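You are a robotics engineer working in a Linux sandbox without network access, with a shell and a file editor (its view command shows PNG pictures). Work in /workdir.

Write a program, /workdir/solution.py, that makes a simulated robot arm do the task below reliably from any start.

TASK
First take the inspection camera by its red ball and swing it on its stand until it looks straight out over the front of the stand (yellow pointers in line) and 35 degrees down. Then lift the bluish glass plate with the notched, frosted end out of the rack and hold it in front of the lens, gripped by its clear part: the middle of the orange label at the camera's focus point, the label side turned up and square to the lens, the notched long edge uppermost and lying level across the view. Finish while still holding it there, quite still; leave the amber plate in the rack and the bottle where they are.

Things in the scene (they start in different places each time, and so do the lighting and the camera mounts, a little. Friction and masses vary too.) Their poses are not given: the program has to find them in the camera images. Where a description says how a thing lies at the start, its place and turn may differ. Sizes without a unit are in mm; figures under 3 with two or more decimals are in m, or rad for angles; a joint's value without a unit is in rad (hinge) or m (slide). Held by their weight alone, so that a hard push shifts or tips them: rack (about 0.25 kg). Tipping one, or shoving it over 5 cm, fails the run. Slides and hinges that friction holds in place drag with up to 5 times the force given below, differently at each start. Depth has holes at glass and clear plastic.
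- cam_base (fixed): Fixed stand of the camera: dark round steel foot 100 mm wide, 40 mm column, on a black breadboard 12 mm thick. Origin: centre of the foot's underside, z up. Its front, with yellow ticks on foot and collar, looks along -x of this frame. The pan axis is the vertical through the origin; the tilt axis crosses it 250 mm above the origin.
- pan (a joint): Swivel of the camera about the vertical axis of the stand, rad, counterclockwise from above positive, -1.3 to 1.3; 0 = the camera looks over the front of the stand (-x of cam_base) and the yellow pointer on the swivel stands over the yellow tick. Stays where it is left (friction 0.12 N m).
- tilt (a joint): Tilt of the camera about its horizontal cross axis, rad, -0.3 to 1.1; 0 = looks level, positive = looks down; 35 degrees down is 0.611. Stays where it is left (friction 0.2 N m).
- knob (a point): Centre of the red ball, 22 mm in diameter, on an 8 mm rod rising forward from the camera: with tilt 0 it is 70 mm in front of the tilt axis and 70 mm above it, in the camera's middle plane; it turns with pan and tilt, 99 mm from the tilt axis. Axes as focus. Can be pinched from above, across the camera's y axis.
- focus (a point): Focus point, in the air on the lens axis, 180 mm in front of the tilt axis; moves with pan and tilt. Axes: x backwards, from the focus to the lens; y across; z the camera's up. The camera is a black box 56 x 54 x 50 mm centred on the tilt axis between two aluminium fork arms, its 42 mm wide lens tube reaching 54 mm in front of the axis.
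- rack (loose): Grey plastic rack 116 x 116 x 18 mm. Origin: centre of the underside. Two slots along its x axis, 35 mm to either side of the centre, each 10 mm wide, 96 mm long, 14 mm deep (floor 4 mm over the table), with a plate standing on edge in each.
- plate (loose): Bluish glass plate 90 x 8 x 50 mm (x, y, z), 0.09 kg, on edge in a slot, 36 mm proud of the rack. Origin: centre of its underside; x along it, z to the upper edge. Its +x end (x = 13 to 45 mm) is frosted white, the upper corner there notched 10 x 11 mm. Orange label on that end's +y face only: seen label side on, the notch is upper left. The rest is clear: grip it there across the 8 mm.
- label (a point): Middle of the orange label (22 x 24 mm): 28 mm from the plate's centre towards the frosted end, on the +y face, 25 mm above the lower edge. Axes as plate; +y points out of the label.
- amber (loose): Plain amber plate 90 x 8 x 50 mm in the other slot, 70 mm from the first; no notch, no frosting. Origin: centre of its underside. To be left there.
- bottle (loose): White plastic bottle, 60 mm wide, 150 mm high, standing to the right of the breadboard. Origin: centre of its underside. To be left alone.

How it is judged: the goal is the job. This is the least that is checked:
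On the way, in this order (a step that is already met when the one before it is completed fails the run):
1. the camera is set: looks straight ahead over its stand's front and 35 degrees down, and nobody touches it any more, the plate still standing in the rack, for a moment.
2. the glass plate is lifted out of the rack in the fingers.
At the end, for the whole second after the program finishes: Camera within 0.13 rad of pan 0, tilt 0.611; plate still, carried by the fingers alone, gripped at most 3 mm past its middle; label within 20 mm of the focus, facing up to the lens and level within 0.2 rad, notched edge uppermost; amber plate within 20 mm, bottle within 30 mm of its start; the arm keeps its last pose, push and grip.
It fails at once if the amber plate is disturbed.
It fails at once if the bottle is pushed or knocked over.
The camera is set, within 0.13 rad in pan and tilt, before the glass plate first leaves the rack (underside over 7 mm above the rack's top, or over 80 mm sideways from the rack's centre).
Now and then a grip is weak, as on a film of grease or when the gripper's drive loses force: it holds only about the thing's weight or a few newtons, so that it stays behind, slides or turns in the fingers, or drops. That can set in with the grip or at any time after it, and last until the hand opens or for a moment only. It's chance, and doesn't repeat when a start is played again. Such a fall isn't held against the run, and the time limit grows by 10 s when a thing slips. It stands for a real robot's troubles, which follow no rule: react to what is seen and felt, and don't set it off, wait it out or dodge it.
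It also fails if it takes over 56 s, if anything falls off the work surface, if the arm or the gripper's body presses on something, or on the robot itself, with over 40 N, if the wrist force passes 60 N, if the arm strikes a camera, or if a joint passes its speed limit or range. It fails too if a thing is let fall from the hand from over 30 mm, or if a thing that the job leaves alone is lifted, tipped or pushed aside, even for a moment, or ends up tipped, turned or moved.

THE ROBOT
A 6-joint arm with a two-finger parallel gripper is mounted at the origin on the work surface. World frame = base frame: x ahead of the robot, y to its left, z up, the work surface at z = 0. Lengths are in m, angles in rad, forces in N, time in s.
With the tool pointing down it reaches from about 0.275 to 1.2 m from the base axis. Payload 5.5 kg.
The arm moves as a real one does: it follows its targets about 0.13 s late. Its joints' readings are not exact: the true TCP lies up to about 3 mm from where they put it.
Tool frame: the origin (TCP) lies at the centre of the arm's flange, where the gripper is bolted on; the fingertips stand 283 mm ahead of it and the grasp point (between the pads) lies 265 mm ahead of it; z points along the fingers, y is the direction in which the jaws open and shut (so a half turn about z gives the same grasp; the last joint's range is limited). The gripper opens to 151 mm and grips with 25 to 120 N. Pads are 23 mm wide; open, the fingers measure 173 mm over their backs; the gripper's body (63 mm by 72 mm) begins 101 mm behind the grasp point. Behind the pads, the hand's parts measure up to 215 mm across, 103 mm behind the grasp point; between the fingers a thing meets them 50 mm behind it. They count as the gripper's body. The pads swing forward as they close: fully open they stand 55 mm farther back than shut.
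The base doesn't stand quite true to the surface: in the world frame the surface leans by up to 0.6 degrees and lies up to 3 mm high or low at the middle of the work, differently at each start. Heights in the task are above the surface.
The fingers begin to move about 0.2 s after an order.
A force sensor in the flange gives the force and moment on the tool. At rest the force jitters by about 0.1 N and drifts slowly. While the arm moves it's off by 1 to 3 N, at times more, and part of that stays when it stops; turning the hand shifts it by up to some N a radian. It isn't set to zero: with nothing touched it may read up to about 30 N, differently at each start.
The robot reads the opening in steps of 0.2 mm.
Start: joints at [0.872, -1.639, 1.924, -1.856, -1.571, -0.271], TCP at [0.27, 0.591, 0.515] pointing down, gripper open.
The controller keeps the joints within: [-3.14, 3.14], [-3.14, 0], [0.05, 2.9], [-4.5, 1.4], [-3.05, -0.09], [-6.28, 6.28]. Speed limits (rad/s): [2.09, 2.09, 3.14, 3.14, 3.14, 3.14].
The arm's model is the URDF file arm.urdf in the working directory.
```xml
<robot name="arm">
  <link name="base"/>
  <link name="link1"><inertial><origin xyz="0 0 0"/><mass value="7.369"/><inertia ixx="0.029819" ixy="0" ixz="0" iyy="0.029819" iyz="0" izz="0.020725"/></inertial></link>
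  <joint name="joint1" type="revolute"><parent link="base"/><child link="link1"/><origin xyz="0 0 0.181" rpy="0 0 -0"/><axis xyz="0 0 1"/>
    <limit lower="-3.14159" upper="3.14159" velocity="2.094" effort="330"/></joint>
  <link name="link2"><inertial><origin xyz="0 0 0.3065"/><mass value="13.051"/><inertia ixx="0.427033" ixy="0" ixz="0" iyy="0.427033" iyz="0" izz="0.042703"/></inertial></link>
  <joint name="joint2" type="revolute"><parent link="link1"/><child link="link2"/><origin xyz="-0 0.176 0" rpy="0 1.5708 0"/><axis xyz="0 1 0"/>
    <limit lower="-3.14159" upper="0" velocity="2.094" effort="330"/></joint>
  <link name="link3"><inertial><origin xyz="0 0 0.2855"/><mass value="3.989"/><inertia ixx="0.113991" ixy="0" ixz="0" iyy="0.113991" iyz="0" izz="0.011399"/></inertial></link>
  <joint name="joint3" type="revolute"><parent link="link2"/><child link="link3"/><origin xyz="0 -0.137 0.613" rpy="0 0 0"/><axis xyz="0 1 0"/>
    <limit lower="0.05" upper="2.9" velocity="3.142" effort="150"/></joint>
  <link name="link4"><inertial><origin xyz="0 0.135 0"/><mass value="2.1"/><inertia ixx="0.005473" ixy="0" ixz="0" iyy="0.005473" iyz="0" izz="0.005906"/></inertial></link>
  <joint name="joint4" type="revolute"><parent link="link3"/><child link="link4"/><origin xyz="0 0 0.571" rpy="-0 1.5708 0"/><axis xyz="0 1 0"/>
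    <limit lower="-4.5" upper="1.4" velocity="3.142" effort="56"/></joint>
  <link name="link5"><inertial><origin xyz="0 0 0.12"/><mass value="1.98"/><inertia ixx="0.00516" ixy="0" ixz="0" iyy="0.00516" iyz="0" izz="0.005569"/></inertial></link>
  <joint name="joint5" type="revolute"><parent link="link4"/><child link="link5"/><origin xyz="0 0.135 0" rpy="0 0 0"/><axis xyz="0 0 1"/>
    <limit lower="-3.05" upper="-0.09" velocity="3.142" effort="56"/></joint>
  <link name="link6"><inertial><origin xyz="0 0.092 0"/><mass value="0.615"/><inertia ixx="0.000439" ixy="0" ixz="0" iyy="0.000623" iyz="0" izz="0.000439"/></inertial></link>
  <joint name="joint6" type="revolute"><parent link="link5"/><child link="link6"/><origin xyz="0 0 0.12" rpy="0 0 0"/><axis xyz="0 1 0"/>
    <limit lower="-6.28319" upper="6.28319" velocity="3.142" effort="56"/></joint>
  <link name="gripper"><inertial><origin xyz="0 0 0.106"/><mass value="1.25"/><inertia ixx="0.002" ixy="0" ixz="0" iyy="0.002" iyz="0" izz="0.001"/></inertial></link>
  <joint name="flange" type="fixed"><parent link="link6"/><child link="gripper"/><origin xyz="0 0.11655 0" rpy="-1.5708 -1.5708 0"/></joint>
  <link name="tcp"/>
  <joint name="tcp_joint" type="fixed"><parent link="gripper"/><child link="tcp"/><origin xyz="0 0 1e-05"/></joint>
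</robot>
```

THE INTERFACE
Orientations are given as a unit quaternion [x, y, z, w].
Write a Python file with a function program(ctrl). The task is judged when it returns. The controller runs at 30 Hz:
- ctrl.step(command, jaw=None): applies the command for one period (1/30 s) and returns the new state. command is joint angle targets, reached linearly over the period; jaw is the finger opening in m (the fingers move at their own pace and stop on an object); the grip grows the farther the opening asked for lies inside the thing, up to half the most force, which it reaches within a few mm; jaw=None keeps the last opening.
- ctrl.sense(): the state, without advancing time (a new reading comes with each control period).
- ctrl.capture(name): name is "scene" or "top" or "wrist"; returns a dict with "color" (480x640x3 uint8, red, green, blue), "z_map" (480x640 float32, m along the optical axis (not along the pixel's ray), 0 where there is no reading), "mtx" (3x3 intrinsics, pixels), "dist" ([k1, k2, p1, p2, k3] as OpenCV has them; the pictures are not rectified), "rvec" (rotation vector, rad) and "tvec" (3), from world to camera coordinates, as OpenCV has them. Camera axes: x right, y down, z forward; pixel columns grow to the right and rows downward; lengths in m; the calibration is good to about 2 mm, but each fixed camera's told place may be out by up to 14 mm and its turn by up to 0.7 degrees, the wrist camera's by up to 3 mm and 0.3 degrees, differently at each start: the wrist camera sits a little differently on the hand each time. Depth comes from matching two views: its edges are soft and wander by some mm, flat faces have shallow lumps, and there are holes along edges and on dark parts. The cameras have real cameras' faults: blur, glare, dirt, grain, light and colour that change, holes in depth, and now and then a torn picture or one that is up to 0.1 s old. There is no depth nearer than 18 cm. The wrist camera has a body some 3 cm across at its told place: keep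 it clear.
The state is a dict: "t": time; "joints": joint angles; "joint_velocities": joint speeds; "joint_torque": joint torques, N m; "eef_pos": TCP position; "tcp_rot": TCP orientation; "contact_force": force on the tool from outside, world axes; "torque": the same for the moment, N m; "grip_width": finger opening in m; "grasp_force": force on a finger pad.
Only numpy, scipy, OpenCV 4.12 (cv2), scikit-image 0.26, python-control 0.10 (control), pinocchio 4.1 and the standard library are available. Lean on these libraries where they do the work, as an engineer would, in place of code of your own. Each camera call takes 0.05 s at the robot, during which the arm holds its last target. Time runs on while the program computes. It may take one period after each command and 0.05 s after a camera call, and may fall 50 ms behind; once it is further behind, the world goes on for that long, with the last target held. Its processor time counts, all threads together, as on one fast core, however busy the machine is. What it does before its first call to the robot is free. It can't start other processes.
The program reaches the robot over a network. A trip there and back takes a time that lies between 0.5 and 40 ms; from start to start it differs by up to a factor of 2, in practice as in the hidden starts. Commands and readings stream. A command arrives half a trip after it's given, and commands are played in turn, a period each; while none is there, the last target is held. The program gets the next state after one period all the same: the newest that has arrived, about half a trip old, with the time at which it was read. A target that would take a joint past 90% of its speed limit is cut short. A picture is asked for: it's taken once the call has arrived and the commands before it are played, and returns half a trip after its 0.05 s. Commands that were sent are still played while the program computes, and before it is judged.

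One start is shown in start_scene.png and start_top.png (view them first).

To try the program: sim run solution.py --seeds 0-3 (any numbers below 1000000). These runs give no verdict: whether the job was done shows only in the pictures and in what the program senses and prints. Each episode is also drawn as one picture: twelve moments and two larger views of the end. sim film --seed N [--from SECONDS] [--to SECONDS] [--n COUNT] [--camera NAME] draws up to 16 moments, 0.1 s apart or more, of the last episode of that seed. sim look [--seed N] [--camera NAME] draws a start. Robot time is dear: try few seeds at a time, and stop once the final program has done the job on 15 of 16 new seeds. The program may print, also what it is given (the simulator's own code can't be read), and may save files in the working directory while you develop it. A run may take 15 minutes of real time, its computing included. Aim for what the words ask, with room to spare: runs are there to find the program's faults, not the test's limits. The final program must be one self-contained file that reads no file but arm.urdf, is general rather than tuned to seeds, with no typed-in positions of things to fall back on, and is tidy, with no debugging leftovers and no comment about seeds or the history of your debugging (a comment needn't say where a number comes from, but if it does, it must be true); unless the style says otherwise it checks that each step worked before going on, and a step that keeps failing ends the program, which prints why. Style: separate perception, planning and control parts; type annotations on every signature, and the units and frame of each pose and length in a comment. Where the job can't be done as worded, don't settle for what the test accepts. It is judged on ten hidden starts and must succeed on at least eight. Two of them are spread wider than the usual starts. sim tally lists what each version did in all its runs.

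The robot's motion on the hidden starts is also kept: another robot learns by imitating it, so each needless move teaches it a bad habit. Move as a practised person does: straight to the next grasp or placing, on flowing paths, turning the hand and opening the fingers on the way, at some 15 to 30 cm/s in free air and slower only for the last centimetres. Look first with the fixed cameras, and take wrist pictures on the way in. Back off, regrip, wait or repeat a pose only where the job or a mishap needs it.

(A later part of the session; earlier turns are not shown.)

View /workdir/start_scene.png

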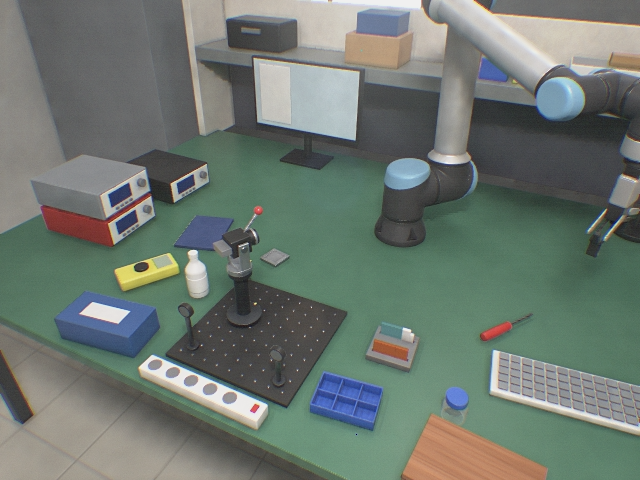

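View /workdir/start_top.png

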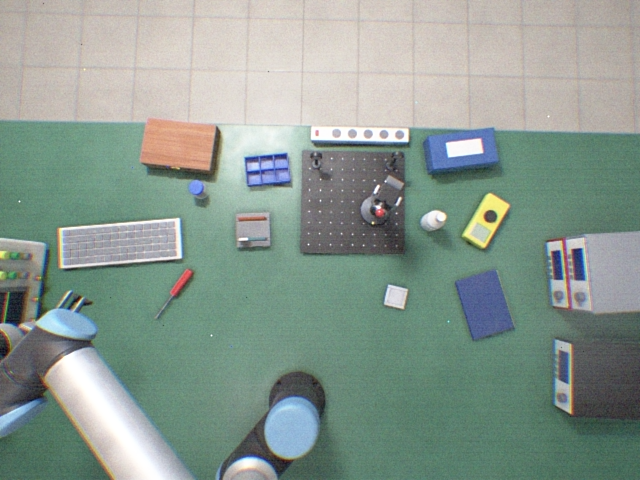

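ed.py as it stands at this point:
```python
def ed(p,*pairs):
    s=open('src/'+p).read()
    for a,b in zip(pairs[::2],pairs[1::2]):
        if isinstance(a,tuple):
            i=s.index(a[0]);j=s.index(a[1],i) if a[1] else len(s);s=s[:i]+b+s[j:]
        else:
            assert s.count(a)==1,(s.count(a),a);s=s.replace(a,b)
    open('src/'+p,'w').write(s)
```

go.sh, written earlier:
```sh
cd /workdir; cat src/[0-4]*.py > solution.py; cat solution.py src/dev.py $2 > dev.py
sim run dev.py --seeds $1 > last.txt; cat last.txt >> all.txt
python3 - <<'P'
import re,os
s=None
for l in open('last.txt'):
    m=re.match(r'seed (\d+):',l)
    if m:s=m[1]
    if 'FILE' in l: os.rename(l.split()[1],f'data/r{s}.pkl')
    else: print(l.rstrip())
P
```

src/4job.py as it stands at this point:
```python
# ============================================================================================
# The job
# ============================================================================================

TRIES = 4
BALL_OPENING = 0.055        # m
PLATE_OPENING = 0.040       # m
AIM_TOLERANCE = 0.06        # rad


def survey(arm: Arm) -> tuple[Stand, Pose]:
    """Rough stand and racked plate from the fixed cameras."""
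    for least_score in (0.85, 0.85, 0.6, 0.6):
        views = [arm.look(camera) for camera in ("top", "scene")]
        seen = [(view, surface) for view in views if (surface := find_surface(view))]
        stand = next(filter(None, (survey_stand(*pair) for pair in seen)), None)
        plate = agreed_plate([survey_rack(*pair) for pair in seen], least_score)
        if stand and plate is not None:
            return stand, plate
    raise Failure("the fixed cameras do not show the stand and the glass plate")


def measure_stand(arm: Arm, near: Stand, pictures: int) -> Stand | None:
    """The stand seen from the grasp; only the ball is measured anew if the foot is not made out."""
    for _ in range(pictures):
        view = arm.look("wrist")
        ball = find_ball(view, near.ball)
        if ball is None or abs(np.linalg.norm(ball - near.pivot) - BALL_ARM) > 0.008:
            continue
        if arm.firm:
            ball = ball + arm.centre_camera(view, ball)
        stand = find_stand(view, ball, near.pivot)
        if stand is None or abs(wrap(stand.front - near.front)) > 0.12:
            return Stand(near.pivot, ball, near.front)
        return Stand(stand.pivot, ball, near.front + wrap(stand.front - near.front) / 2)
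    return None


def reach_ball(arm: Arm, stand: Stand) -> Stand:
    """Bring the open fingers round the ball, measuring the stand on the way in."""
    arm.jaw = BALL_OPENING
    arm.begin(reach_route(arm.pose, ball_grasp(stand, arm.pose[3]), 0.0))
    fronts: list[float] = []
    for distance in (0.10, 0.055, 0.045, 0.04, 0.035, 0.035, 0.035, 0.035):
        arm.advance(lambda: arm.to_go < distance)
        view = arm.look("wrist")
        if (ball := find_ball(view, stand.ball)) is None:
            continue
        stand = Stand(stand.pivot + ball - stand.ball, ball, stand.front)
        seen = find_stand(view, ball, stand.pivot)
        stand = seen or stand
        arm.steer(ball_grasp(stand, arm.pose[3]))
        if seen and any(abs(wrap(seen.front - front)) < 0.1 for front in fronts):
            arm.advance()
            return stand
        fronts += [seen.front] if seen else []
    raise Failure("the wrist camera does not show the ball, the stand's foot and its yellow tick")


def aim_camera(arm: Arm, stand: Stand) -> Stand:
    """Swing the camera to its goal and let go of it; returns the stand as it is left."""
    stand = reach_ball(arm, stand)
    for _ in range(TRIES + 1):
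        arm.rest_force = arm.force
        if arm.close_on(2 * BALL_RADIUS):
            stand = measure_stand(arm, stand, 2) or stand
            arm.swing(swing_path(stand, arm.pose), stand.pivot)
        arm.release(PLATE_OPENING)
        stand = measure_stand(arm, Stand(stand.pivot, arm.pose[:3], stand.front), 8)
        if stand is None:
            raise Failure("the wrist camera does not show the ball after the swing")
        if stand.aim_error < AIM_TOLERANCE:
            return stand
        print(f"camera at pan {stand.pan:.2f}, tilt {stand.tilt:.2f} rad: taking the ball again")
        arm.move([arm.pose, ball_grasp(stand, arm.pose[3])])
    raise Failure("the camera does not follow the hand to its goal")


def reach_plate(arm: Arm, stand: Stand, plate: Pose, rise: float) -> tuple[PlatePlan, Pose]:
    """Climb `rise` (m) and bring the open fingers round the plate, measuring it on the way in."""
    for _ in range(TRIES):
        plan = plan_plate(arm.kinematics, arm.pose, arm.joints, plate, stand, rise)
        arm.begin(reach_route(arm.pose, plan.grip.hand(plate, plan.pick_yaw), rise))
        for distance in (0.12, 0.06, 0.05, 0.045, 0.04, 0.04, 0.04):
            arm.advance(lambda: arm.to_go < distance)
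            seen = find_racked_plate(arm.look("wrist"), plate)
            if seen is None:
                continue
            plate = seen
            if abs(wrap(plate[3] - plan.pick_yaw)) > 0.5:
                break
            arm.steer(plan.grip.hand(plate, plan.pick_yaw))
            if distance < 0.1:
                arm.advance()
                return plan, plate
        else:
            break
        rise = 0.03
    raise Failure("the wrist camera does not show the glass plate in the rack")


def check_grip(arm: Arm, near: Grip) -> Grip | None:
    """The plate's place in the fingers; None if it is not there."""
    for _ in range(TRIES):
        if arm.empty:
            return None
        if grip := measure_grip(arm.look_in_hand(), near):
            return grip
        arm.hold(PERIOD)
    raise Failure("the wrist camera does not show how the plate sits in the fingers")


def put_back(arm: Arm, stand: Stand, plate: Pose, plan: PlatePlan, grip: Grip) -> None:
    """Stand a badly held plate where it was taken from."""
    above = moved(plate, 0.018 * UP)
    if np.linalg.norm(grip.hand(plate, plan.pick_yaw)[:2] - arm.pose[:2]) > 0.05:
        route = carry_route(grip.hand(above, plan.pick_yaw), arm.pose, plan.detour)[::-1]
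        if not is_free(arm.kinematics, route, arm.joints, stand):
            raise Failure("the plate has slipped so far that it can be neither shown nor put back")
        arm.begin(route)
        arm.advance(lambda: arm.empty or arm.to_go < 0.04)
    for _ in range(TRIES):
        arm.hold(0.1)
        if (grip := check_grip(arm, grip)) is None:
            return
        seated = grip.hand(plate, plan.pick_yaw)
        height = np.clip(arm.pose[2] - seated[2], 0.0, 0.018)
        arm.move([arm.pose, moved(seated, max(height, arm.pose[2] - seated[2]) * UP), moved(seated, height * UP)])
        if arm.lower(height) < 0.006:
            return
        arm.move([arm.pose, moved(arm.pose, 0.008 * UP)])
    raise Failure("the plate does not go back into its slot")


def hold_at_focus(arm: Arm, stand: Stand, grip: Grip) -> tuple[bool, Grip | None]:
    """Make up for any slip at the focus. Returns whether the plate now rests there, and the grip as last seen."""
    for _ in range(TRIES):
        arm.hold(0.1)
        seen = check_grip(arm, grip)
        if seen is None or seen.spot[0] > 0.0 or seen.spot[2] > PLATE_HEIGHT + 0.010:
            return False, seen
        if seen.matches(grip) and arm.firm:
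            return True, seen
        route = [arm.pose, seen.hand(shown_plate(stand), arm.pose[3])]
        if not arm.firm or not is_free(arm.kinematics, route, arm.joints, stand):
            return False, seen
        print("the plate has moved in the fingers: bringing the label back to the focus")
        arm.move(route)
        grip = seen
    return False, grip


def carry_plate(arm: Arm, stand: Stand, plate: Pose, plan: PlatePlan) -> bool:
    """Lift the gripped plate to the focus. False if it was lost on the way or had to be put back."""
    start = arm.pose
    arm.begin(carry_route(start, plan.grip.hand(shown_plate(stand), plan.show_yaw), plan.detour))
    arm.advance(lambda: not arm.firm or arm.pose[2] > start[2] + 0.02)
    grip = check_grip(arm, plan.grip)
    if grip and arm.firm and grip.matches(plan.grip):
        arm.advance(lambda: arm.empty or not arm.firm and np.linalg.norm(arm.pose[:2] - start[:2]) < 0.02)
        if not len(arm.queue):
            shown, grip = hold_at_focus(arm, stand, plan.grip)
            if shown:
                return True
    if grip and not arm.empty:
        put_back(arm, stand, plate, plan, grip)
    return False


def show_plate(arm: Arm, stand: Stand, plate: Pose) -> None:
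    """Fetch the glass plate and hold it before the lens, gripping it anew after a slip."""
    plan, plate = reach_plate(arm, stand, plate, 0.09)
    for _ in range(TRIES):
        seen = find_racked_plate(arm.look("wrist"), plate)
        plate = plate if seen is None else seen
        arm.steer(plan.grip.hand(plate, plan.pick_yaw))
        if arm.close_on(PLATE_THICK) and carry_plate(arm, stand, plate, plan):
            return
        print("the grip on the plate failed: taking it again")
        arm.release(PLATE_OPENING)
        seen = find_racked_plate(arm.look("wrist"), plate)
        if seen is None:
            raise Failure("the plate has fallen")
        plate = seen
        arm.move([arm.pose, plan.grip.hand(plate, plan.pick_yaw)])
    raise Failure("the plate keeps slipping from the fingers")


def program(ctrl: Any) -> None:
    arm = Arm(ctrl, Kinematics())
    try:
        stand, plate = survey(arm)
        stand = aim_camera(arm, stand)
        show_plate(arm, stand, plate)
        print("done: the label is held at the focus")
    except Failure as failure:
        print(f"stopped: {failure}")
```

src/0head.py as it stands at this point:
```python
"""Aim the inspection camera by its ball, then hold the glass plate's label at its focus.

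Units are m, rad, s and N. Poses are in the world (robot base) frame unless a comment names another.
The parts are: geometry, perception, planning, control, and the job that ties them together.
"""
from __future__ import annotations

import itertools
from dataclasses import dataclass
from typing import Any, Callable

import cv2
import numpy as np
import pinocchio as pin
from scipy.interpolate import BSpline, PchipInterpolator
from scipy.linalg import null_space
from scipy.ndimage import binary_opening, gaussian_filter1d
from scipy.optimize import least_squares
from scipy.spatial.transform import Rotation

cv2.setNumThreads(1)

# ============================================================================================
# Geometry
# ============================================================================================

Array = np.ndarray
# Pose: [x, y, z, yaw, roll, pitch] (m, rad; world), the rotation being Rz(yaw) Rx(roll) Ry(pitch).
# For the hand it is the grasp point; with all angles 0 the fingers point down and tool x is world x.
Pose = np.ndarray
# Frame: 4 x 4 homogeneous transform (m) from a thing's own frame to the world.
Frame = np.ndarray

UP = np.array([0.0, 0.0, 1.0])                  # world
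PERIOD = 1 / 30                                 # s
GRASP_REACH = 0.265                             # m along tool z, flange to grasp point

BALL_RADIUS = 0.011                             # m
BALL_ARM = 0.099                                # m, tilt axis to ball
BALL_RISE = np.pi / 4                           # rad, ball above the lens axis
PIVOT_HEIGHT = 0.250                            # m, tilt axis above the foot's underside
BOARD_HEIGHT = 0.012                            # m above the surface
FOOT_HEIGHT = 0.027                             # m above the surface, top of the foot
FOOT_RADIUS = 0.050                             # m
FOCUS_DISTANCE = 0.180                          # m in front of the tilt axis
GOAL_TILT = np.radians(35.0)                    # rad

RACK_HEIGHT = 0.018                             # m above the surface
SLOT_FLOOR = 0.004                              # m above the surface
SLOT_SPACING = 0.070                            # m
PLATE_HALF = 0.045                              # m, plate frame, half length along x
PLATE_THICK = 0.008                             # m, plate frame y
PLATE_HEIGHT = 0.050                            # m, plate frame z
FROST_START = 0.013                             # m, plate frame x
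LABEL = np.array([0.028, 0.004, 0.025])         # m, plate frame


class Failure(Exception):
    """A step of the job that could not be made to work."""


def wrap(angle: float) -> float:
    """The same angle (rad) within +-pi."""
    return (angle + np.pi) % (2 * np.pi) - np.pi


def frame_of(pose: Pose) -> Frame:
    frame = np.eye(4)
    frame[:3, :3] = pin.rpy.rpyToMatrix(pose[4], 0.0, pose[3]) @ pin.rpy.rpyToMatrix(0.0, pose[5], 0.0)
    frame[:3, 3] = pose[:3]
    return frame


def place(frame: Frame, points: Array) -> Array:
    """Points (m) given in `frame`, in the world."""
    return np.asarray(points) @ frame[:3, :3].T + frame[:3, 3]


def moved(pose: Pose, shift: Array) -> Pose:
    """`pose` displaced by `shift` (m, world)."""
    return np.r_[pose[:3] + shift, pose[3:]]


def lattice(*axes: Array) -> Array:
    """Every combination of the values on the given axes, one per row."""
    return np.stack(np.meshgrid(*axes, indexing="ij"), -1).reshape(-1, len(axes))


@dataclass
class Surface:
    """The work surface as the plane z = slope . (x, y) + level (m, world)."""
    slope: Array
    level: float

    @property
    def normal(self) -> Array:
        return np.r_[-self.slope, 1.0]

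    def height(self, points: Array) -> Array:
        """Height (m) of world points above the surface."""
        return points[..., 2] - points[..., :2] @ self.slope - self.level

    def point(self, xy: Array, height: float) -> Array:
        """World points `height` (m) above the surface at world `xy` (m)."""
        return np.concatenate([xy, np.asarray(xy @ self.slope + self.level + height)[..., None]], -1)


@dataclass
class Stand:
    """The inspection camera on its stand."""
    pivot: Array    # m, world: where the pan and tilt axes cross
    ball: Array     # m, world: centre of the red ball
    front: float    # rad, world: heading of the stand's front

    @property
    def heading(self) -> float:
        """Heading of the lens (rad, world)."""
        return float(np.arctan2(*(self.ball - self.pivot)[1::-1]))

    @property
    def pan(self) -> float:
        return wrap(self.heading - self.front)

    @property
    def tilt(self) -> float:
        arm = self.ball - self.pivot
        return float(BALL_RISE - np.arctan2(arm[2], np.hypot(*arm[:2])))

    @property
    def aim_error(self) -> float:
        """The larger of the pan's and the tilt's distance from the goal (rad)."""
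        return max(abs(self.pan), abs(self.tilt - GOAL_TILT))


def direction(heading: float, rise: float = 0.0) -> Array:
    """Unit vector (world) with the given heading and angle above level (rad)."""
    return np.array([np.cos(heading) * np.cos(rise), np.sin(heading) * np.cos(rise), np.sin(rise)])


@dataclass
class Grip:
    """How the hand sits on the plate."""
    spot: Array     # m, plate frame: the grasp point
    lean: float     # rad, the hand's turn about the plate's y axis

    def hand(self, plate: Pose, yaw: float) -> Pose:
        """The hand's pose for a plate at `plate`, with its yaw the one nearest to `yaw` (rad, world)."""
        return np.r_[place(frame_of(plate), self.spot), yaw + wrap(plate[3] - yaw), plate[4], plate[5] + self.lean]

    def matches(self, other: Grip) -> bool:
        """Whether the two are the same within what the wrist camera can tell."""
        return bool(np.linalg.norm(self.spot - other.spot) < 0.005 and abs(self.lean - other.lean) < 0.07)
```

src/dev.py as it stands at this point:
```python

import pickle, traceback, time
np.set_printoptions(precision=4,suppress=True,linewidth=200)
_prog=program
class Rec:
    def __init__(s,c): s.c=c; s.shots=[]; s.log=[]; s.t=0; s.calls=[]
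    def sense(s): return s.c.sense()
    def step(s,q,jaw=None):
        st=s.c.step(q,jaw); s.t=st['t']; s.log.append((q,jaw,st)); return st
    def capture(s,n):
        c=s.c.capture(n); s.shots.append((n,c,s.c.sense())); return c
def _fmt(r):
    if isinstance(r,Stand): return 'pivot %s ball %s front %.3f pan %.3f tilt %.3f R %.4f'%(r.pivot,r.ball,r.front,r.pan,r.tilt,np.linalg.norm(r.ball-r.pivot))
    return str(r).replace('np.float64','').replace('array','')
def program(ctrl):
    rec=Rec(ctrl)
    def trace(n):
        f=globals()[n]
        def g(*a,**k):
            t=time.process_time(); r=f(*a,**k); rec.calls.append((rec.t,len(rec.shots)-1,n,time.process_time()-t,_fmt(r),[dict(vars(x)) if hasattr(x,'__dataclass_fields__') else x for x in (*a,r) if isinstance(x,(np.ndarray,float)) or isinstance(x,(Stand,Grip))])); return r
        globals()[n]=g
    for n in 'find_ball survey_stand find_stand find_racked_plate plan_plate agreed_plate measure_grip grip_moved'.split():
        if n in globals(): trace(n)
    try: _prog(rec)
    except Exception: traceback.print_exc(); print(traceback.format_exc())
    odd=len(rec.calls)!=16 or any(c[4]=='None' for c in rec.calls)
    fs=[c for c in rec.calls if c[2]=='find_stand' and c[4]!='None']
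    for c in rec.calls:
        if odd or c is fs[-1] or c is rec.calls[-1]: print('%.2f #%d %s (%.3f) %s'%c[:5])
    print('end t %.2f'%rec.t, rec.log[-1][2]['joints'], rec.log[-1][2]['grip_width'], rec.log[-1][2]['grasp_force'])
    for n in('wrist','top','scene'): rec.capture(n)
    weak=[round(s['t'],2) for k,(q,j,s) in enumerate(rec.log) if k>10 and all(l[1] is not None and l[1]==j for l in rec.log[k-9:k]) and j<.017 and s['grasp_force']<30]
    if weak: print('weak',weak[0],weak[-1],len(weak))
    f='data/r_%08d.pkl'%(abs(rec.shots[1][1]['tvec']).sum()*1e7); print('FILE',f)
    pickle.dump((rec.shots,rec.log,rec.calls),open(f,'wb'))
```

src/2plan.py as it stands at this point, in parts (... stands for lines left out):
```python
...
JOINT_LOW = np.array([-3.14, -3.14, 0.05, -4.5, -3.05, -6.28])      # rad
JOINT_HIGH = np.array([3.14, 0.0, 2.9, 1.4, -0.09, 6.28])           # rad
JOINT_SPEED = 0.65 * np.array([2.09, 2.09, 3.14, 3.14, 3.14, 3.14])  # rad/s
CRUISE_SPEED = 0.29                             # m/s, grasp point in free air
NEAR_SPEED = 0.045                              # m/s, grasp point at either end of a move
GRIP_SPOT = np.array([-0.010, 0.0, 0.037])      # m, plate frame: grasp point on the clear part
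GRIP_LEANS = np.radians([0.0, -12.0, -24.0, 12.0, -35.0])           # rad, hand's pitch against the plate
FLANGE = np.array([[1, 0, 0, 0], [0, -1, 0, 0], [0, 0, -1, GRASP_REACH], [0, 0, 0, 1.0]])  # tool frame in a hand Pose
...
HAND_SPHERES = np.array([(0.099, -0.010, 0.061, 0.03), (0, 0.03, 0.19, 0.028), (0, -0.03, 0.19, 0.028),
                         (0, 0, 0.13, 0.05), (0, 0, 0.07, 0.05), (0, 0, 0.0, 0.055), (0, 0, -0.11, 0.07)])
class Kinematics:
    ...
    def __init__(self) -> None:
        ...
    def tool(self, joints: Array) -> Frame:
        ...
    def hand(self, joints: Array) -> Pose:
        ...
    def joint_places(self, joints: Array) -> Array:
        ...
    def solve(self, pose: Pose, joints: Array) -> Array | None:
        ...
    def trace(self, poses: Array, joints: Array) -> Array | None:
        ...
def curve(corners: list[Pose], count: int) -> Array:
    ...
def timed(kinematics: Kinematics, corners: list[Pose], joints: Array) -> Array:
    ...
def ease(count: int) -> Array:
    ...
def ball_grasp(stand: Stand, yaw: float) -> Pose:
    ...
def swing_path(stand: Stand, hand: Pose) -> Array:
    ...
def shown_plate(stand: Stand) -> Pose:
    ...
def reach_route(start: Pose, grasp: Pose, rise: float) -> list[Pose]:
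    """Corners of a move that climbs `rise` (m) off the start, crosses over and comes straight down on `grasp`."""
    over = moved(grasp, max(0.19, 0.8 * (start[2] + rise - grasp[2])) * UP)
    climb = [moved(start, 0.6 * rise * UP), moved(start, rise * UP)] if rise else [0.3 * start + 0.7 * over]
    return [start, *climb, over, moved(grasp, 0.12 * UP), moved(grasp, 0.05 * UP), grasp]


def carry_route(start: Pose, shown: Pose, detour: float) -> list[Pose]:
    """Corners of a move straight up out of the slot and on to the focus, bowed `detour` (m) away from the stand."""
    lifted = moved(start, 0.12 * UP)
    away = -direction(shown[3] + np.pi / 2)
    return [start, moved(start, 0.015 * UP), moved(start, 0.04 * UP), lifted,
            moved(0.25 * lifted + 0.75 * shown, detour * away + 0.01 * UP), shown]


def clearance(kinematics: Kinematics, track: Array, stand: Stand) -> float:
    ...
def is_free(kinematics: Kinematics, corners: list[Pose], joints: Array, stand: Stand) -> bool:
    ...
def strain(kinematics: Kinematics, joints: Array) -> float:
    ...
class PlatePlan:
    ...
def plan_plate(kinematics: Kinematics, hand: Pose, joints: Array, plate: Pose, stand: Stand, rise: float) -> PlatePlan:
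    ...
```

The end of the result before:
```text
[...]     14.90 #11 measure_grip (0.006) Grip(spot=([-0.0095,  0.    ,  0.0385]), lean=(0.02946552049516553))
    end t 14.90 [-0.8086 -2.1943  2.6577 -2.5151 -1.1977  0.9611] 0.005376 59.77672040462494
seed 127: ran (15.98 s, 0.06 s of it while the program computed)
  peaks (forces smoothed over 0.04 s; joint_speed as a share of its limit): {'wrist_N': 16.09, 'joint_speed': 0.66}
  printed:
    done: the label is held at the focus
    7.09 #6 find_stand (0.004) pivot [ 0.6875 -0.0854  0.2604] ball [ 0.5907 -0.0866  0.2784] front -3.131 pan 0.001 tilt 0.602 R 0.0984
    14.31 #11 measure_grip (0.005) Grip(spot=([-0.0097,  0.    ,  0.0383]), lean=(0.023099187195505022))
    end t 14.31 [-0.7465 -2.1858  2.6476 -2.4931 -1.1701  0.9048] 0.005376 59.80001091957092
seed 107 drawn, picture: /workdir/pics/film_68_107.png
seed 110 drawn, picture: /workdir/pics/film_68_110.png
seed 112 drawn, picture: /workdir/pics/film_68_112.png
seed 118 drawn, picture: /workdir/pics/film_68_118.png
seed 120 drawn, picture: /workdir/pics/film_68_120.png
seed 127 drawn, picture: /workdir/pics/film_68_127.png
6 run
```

```bash
cd /workdir; python3 - <<'E'
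from ed import ed
ed('4job.py',('def check_grip','def put_back'),'''def check_grip(arm: Arm, near: Grip) -> Grip | None:
    """The plate's place in the fingers, None if it is not there. A change from `near` must show in two pictures."""
    known = [near]
    for _ in range(8):
        if arm.empty:
            return None
        if grip := measure_grip(arm.look_in_hand(), known[-1]):
            if any(grip.matches(other) for other in known):
                return grip
            known.append(grip)
        arm.hold(PERIOD)
    raise Failure("the wrist camera does not show how the plate sits in the fingers")


''',
'''        height = np.clip(''','''        if grip.matches(Grip(place(np.linalg.inv(frame_of(plate)), arm.pose[:3]), arm.pose[5])):
            arm.lower(arm.pose[2] - seated[2])
            return
        height = np.clip(''',
('''        if seen is None or seen.spot[0]''','''        print("the plate has moved'''),'''        if seen and not arm.firm:      # a weak grip will do only if the plate is seen to stay put in it
            arm.hold(0.5)
            before, seen = seen, check_grip(arm, seen)
            if seen and not seen.matches(before, 0.3):
                return False, seen
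        if seen is None or seen.spot[0] > 0.0 or seen.spot[2] > PLATE_HEIGHT + 0.010:
            return False, seen
        if seen.matches(grip):
            return True, seen
        route = [arm.pose, seen.hand(shown_plate(stand), arm.pose[3])]
        if not is_free(arm.kinematics, route, arm.joints, stand):
            return False, seen
''')
ed('0head.py',('    def matches(',None),'''    def matches(self, other: Grip, leeway: float = 1.0) -> bool:
        """Whether the two agree within `leeway` times 5 mm and 0.07 rad."""
        return bool(max(np.linalg.norm(self.spot - other.spot) / 0.005, abs(self.lean - other.lean) / 0.07) < leeway)


''')
ed('dev.py',"st=s.c.step(q,jaw);","st=inject(s,q,jaw);","_prog=program\n",'''_prog=program
INJ=None
def inject(s,q,jaw):
    if INJ and jaw is not None and abs(jaw-INJ['at'])<1e-6 and not INJ.get('over'):
        INJ['n']=INJ.get('n',0)+1
        if INJ['t0']*30<=INJ['n']<(INJ['t0']+INJ['dur'])*30:
            st=dict(s.c.step(q,INJ['jaw']))
            if INJ.get('hide'): st['grasp_force']=60.
            return st
    elif INJ and INJ.get('n'): INJ['over']=True
    return s.c.step(q,jaw)
''',"if odd or c is","if (odd and c[2] not in('find_ball','survey_stand','agreed_plate') and c[0]>5) or c[4]=='None' or c is")
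E
cat > inj.sh <<'E'
echo "INJ=dict($2)" > /workdir/src/inj.txt; bash /workdir/go.sh $1 src/inj.txt
E
bash inj.sh 6 "at=.016,t0=1.0,dur=9,jaw=.0225,hide=1"; bash inj.sh 12 "at=.002,t0=.2,dur=9,jaw=.0083,hide=1"; bash inj.sh 1 "at=.002,t0=1.5,dur=.5,jaw=.00795"; bash inj.sh 8 "at=.002,t0=1.8,dur=.3,jaw=.01"
```

```text
seed 6: ran (10.87 s, 0.18 s of it while the program computed)
  peaks (forces smoothed over 0.04 s; joint_speed as a share of its limit): {'wrist_N': 14.38, 'joint_speed': 0.46}
  printed:
    stopped: the wrist camera does not show the ball after the swing
    6.22 #5 find_stand (0.004) pivot [ 0.6283 -0.2853  0.2652] ball [ 0.5815 -0.325   0.3433] front 3.136 pan 0.710 tilt -0.119 R 0.0993
    8.53 #6 find_ball (0.003) None
    8.53 #7 find_ball (0.003) None
    8.53 #8 find_ball (0.000) None
    8.53 #9 find_ball (0.000) None
    8.53 #10 find_ball (0.000) None
    8.53 #11 find_ball (0.002) None
    8.53 #12 find_ball (0.000) None
    8.53 #13 find_ball (0.002) None
    end t 8.53 [-0.7858 -1.7369  1.9548 -1.7889 -1.5708 -3.9189] 0.036736 0.0
seed 6 drawn, picture: /workdir/pics/film_69_6.png
1 run
seed 12: ran (19.04 s, 0.14 s of it while the program computed)
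  peaks (forces smoothed over 0.04 s; joint_speed as a share of its limit): {'wrist_N': 13.17, 'joint_speed': 0.6}
  printed:
    the grip on the plate failed: taking it again
    done: the label is held at the focus
    5.42 #5 find_stand (0.008) pivot [ 0.7066 -0.0794  0.2649] ball [ 0.6509 -0.039   0.3381] front 2.783 pan -0.268 tilt -0.031 R 0.1004
    7.31 #6 find_stand (0.004) pivot [ 0.7059 -0.0798  0.2654] ball [ 0.6144 -0.0444  0.2828] front 2.778 pan -0.006 tilt 0.610 R 0.0997
    7.31 #6 plan_plate (0.012) PlatePlan(grip=Grip(spot=([-0.01 ,  0.   ,  0.037]), lean=(0.0)), pick_yaw=(2.230020615894902), show_yaw=(4.342762229302505), detour=0.02)
    9.32 #7 find_racked_plate (0.004) [0.6636 0.2182 0.0052 2.23   0.     0.    ]
    9.72 #8 find_racked_plate (0.001) [0.6628 0.2188 0.0055 2.2308 0.     0.    ]
    10.67 #9 find_racked_plate (0.002) [0.6617 0.22   0.0058 2.2298 0.     0.    ]
    11.93 #10 measure_grip (0.009) Grip(spot=([-0.0087,  0.    ,  0.0467]), lean=(0.00614889131762245))
    12.04 #11 measure_grip (0.004) Grip(spot=([-0.009 ,  0.    ,  0.0569]), lean=(0.009887302174600952))
    12.17 #12 measure_grip (0.004) Grip(spot=([-0.0092,  0.    ,  0.059 ]), lean=(0.0001350165704172453))
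    12.35 #13 measure_grip (0.004) Grip(spot=([-0.0086,  0.    ,  0.0594]), lean=(0.009606616777301723))
    12.91 #14 find_racked_plate (0.005) [0.6612 0.2194 0.0057 2.2334 0.     0.    ]
    13.79 #15 find_racked_plate (0.003) [0.6611 0.2194 0.0057 2.2343 0.     0.    ]
    15.05 #16 measure_grip (0.002) Grip(spot=([-0.0089,  0.    ,  0.0376]), lean=(-0.004464197342400769))
    17.30 #17 measure_grip (0.004) Grip(spot=([-0.009 ,  0.    ,  0.0381]), lean=(0.007390049725985473))
    end t 17.30 [-0.231  -1.9385  2.573  -2.8093 -1.6512 -4.5966] 0.005152 60.069866872609055
seed 12 drawn, picture: /workdir/pics/film_70_12.png
1 run
seed 1: ran (16.81 s, 0.12 s of it while the program computed)
  peaks (forces smoothed over 0.04 s; joint_speed as a share of its limit): {'wrist_N': 17.33, 'joint_speed': 0.59}
  printed:
    done: the label is held at the focus
    7.33 #6 find_stand (0.004) pivot [ 0.6675 -0.1719  0.262 ] ball [ 0.5698 -0.1725  0.2805] front -3.140 pan 0.004 tilt 0.598 R 0.0995
    15.07 #11 measure_grip (0.005) Grip(spot=([-0.01  ,  0.    ,  0.0382]), lean=(0.008650941373603843))
    end t 15.07 [-1.0012 -2.1999  2.6215 -2.3394 -1.0749  0.6502] 0.005152 61.04150176048279
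    weak 13.5 13.97 15
seed 1 drawn, picture: /workdir/pics/film_71_1.png
1 run
seed 8: ran (16.32 s, 0.17 s of it while the program computed)
  peaks (forces smoothed over 0.04 s; joint_speed as a share of its limit): {'wrist_N': 11.99, 'joint_speed': 0.44}
  printed:
    the grip on the plate failed: taking it again
    stopped: the plate has fallen
    5.70 #5 find_stand (0.004) pivot [ 0.6752 -0.1673  0.2628] ball [ 0.5952 -0.1478  0.3175] front 2.881 pan 0.021 tilt 0.199 R 0.0988
    7.18 #6 find_stand (0.004) pivot [ 0.675  -0.1676  0.2629] ball [ 0.5805 -0.1433  0.2808] front 2.883 pan 0.007 tilt 0.604 R 0.0992
    7.18 #6 plan_plate (0.008) PlatePlan(grip=Grip(spot=([-0.01 ,  0.   ,  0.037]), lean=(0.0)), pick_yaw=(5.996441206278863), show_yaw=(4.460623890059985), detour=0.02)
    9.94 #7 find_racked_plate (0.002) [0.6305 0.2445 0.0039 5.9459 0.     0.    ]
    10.32 #8 find_racked_plate (0.003) [0.6307 0.2444 0.0039 5.9453 0.     0.    ]
    11.28 #9 find_racked_plate (0.000) [0.6308 0.2443 0.004  5.9424 0.     0.    ]
    12.53 #10 measure_grip (0.006) Grip(spot=([-0.0095,  0.    ,  0.0382]), lean=(0.01015154596530089))
    14.58 #11 find_racked_plate (0.001) None
    end t 14.58 [-0.6544 -2.1305  2.6108 -2.5479 -1.3062 -5.1617] 0.016352 0.0
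    weak 13.92 14.25 11
seed 8 drawn, picture: /workdir/pics/film_72_8.png
1 run
```

View /workdir/pics/film_69_6.png

View /workdir/pics/film_72_8.png

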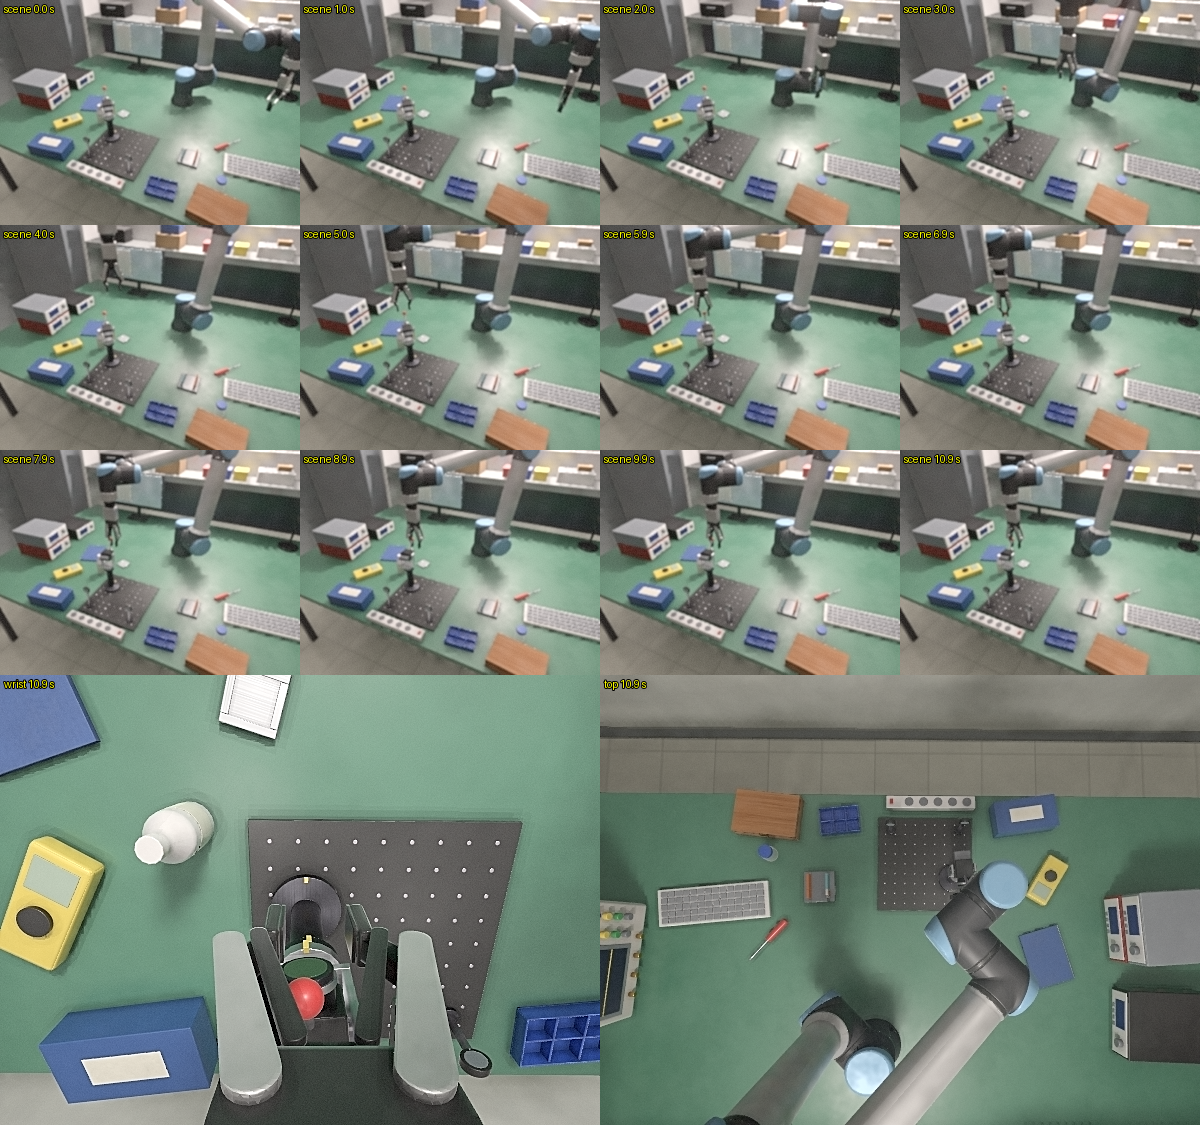

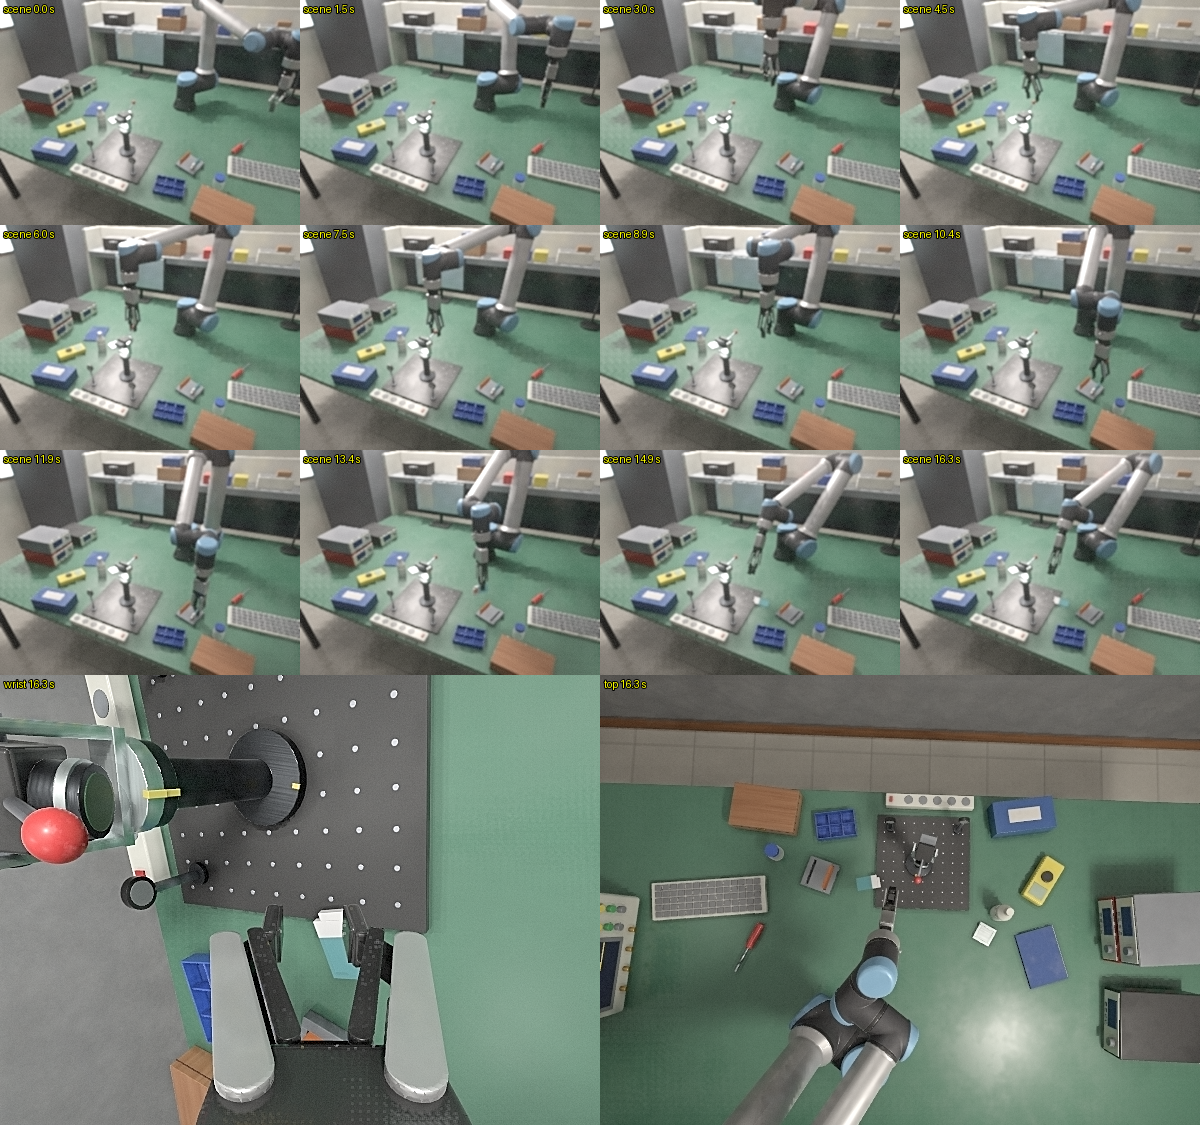

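```bash
cd /workdir; python3 - <<'E'
from ed import ed
ed('4job.py',
('        stand = measure_stand(arm, Stand(stand.pivot','    raise Failure("the camera does not follow'),'''        seen = measure_stand(arm, Stand(stand.pivot, arm.pose[:3], stand.front), 3)
        if seen is None:        # a ball left behind is hidden between the fingers
            arm.jaw = BALL_OPENING + 0.02
            arm.move([arm.pose, moved(arm.pose, (stand.ball[2] + 0.08 - arm.pose[2]) * UP)])
            between = stand.pivot + BALL_ARM * direction(arm.pose[3], BALL_RISE - (stand.tilt + GOAL_TILT) / 2)
            seen = measure_stand(arm, Stand(stand.pivot, between, stand.front), 4) or measure_stand(arm, stand, 4)
        if seen is None:
            raise Failure("the wrist camera does not show the ball after the swing")
        stand = seen
        if stand.aim_error < AIM_TOLERANCE:
            return stand
        print(f"camera at pan {stand.pan:.2f}, tilt {stand.tilt:.2f} rad: taking the ball again")
        arm.move(regrip_route(arm.pose, ball_grasp(stand, arm.pose[3])))
''',
'''        arm.begin(reach_route(arm.pose, plan''','''        arm.jaw = PLATE_OPENING
        arm.begin(reach_route(arm.pose, plan''',
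'arm.move([arm.pose, moved(seated, max(height, arm.pose[2] - seated[2]) * UP), moved(seated, height * UP)])','arm.move(regrip_route(arm.pose, moved(seated, height * UP)))',
('def show_plate','    raise Failure("the plate keeps'),'''def measure_plate(arm: Arm, near: Pose, pictures: int) -> Pose | None:
    """The plate in the rack as the wrist camera shows it from where the hand is."""
    for _ in range(pictures):
        plate = find_racked_plate(arm.look("wrist"), near)
        if plate is not None and np.linalg.norm(plate[:3] - near[:3]) < 0.012 and abs(wrap(plate[3] - near[3])) < 0.15:
            return plate
    return None


def show_plate(arm: Arm, stand: Stand, plate: Pose) -> None:
    """Fetch the glass plate and hold it before the lens, gripping it anew after a slip."""
    plan, plate = reach_plate(arm, stand, plate, max(0.01, stand.ball[2] + 0.09 - arm.pose[2]))
    seen = measure_plate(arm, plate, 1)
    slot = plate = plate if seen is None else seen
    arm.steer(plan.grip.hand(plate, plan.pick_yaw))
    for _ in range(TRIES):
        if arm.close_on(PLATE_THICK) and carry_plate(arm, stand, slot, plan):
            return
        arm.release(PLATE_OPENING)
        plate = measure_plate(arm, slot, TRIES)
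        if plate is None:
            raise Failure("the plate has slipped from the fingers and does not stand in the rack")
        print("the grip on the plate did not hold: taking it again")
        arm.move(regrip_route(arm.pose, plan.grip.hand(plate, plan.pick_yaw)))
''')
ed('2plan.py','def carry_route(','''def regrip_route(start: Pose, grasp: Pose) -> list[Pose]:
    """Corners of a short move that lines the hand up before it comes down to `grasp`."""
    lined_up = moved(grasp, max(0.0, start[2] - grasp[2]) * UP)
    return [start, lined_up, (lined_up + grasp) / 2, grasp]


def carry_route(''')
E
bash inj.sh 6 "at=.016,t0=1.0,dur=9,jaw=.0225,hide=1"; bash inj.sh 5 "at=.016,t0=1.4,dur=9,jaw=.0219"; bash inj.sh 1 "at=.002,t0=1.5,dur=.7,jaw=.007997"; bash inj.sh 8 "at=.002,t0=1.8,dur=.1,jaw=.0081"
```

```text
seed 6: ran (24.19 s, 0.15 s of it while the program computed)
  peaks (forces smoothed over 0.04 s; joint_speed as a share of its limit): {'wrist_N': 14.89, 'joint_speed': 0.63}
  printed:
    camera at pan 0.09, tilt 0.11 rad: taking the ball again
    done: the label is held at the focus
    6.20 #5 find_stand (0.004) pivot [ 0.628  -0.2853  0.2652] ball [ 0.5814 -0.325   0.3432] front 3.136 pan 0.711 tilt -0.120 R 0.0991
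    8.52 #6 find_ball (0.000) None
    8.52 #7 find_ball (0.000) None
    8.52 #8 find_ball (0.000) None
    10.44 #9 find_stand (0.004) pivot [ 0.6278 -0.287   0.2655] ball [ 0.5504 -0.2937  0.3271] front 3.140 pan 0.088 tilt 0.115 R 0.0992
    12.82 #10 find_stand (0.004) pivot [ 0.6273 -0.2859  0.2653] ball [ 0.5501 -0.2936  0.3268] front -3.140 pan 0.098 tilt 0.115 R 0.0990
    14.45 #11 find_stand (0.004) pivot [ 0.6269 -0.2866  0.2656] ball [ 0.5297 -0.2867  0.2839] front 3.128 pan 0.014 tilt 0.600 R 0.0989
    14.45 #11 plan_plate (0.016) PlatePlan(grip=Grip(spot=([-0.01 ,  0.   ,  0.037]), lean=(0.0)), pick_yaw=(3.2155998090054583), show_yaw=(4.713304010946147), detour=0.02)
    17.10 #12 find_racked_plate (0.001) [ 0.5943  0.1853  0.0078 -3.13    0.      0.    ]
    17.48 #13 find_racked_plate (0.004) [ 0.5953  0.1856  0.0078 -3.1336  0.      0.    ]
    18.43 #14 find_racked_plate (0.002) [ 0.5927  0.1852  0.0081 -3.1184  0.      0.    ]
    19.69 #15 measure_grip (0.004) Grip(spot=([-0.01  ,  0.    ,  0.0381]), lean=(0.011232201121512343))
    22.48 #16 measure_grip (0.004) Grip(spot=([-0.0099,  0.    ,  0.0376]), lean=(0.002943706123513457))
    end t 22.48 [-1.2894 -2.1391  2.56   -2.179  -0.9981 -5.9464] 0.004928 60.102492570877075
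seed 6 drawn, picture: /workdir/pics/film_73_6.png
1 run
seed 5: ran (19.04 s, 0.09 s of it while the program computed)
  peaks (forces smoothed over 0.04 s; joint_speed as a share of its limit): {'wrist_N': 16.31, 'joint_speed': 0.57}
  printed:
    camera at pan -0.16, tilt 0.42 rad: taking the ball again
    done: the label is held at the focus
    5.72 #5 find_stand (0.004) pivot [ 0.6257 -0.2223  0.258 ] ball [ 0.5935 -0.1581  0.3269] front 2.823 pan -0.788 tilt 0.021 R 0.0995
    7.49 #6 find_stand (0.004) pivot [ 0.6259 -0.2229  0.2583] ball [ 0.5431 -0.1802  0.2935] front 2.838 pan -0.173 tilt 0.424 R 0.0996
    8.76 #7 find_stand (0.004) pivot [ 0.6263 -0.2232  0.2582] ball [ 0.543  -0.1801  0.2933] front 2.837 pan -0.172 tilt 0.428 R 0.1001
    10.02 #8 find_stand (0.008) pivot [ 0.6258 -0.2228  0.2583] ball [ 0.5328 -0.1931  0.2767] front 2.850 pan -0.018 tilt 0.599 R 0.0993
    10.02 #8 plan_plate (0.012) PlatePlan(grip=Grip(spot=([-0.01 ,  0.   ,  0.037]), lean=(0.0)), pick_yaw=(3.1555813157203305), show_yaw=(4.402963532085206), detour=0.02)
    12.38 #9 find_racked_plate (0.003) [0.5861 0.1712 0.003  3.1139 0.     0.    ]
    12.77 #10 find_racked_plate (0.003) [0.5855 0.1712 0.003  3.1132 0.     0.    ]
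    13.73 #11 find_racked_plate (0.001) [0.5848 0.1709 0.0033 3.1141 0.     0.    ]
    15.00 #12 measure_grip (0.004) Grip(spot=([-0.0095,  0.    ,  0.038 ]), lean=(0.01110820414489465))
    17.36 #13 measure_grip (0.005) Grip(spot=([-0.0095,  0.    ,  0.038 ]), lean=(0.00964935578138413))
    end t 17.36 [-0.8937 -2.2689  2.6842 -2.5034 -1.2556 -5.211 ] 0.005376 59.771745800971985
    weak 7.16 7.16 1
seed 5 drawn, picture: /workdir/pics/film_74_5.png
1 run
seed 1: ran (20.62 s, 0.14 s of it while the program computed)
  peaks (forces smoothed over 0.04 s; joint_speed as a share of its limit): {'wrist_N': 17.04, 'joint_speed': 0.67}
  printed:
    stopped: the wrist camera does not show how the plate sits in the fingers
    5.67 #5 find_stand (0.008) pivot [ 0.6676 -0.1723  0.2618] ball [ 0.5923 -0.176   0.3259] front 3.130 pan 0.061 tilt 0.081 R 0.0989
    7.33 #6 find_stand (0.004) pivot [ 0.6666 -0.1725  0.2619] ball [ 0.5698 -0.1723  0.2804] front 3.130 pan 0.009 tilt 0.597 R 0.0985
    7.33 #6 plan_plate (0.012) PlatePlan(grip=Grip(spot=([-0.01 ,  0.   ,  0.037]), lean=(0.0)), pick_yaw=(1.1745169280676884), show_yaw=(-1.5729823817793986), detour=0.02)
    9.80 #7 find_racked_plate (0.002) [0.468  0.2078 0.0044 1.139  0.     0.    ]
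    10.19 #8 find_racked_plate (0.002) [0.4685 0.2082 0.0044 1.1364 0.     0.    ]
    11.15 #9 find_racked_plate (0.001) [0.4686 0.2083 0.0046 1.1382 0.     0.    ]
    12.41 #10 measure_grip (0.003) Grip(spot=([-0.0097,  0.    ,  0.0384]), lean=(0.019282067790125815))
    15.11 #11 measure_grip (0.020) None
    15.24 #12 measure_grip (0.023) Grip(spot=([-0.0355,  0.    ,  0.0693]), lean=(-0.9708635701331487))
    15.37 #13 measure_grip (0.002) Grip(spot=([-0.0352,  0.    ,  0.0695]), lean=(-0.9648832083031734))
    17.93 #14 measure_grip (0.027) None
    18.05 #15 measure_grip (0.033) None
    18.18 #16 measure_grip (0.029) None
    18.32 #17 measure_grip (0.032) None
    18.44 #18 measure_grip (0.027) None
    18.57 #19 measure_grip (0.031) None
    18.69 #20 measure_grip (0.029) None
    18.82 #21 measure_grip (0.032) None
    end t 18.96 [-0.8615 -2.0607  2.6404 -1.61   -0.7266 -2.2474] 0.003136 37.61138944221784
    weak 13.51 14.21 22
seed 1 drawn, picture: /workdir/pics/film_75_1.png
1 run
seed 8: ran (17.56 s, 0.07 s of it while the program computed)
  peaks (forces smoothed over 0.04 s; joint_speed as a share of its limit): {'wrist_N': 11.97, 'joint_speed': 0.44}
  printed:
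    the plate has moved in the fingers: bringing the label back to the focus
    done: the label is held at the focus
    5.68 #5 find_stand (0.008) pivot [ 0.6753 -0.1672  0.2628] ball [ 0.5952 -0.1475  0.3176] front 2.881 pan 0.019 tilt 0.199 R 0.0991
    7.17 #6 find_stand (0.004) pivot [ 0.6752 -0.1676  0.263 ] ball [ 0.5804 -0.1433  0.2807] front 2.879 pan 0.012 tilt 0.607 R 0.0994
    7.17 #6 plan_plate (0.012) PlatePlan(grip=Grip(spot=([-0.01 ,  0.   ,  0.037]), lean=(0.0)), pick_yaw=(5.996441206278863), show_yaw=(4.4616847942757705), detour=0.02)
    9.93 #7 find_racked_plate (0.004) [0.6304 0.2444 0.0039 5.9462 0.     0.    ]
    10.31 #8 find_racked_plate (0.004) [0.6305 0.2444 0.0039 5.9462 0.     0.    ]
    11.26 #9 find_racked_plate (0.003) [0.6306 0.2443 0.004  5.9428 0.     0.    ]
    12.51 #10 measure_grip (0.004) Grip(spot=([-0.0096,  0.    ,  0.0386]), lean=(0.019414183450266857))
    14.97 #11 measure_grip (0.008) Grip(spot=([-0.012 ,  0.    ,  0.0485]), lean=(-0.10943798920210945))
    15.08 #12 measure_grip (0.002) Grip(spot=([-0.0121,  0.    ,  0.0484]), lean=(-0.11002377608827985))
    15.90 #13 measure_grip (0.004) Grip(spot=([-0.0122,  0.    ,  0.0484]), lean=(-0.1120135019925465))
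    end t 15.90 [-0.5448 -2.1116  2.6379 -2.7093 -1.5094 -4.9536] 0.0038079999999999998 59.58137229103954
    weak 13.9 14.0 4
seed 8 drawn, picture: /workdir/pics/film_76_8.png
1 run
```

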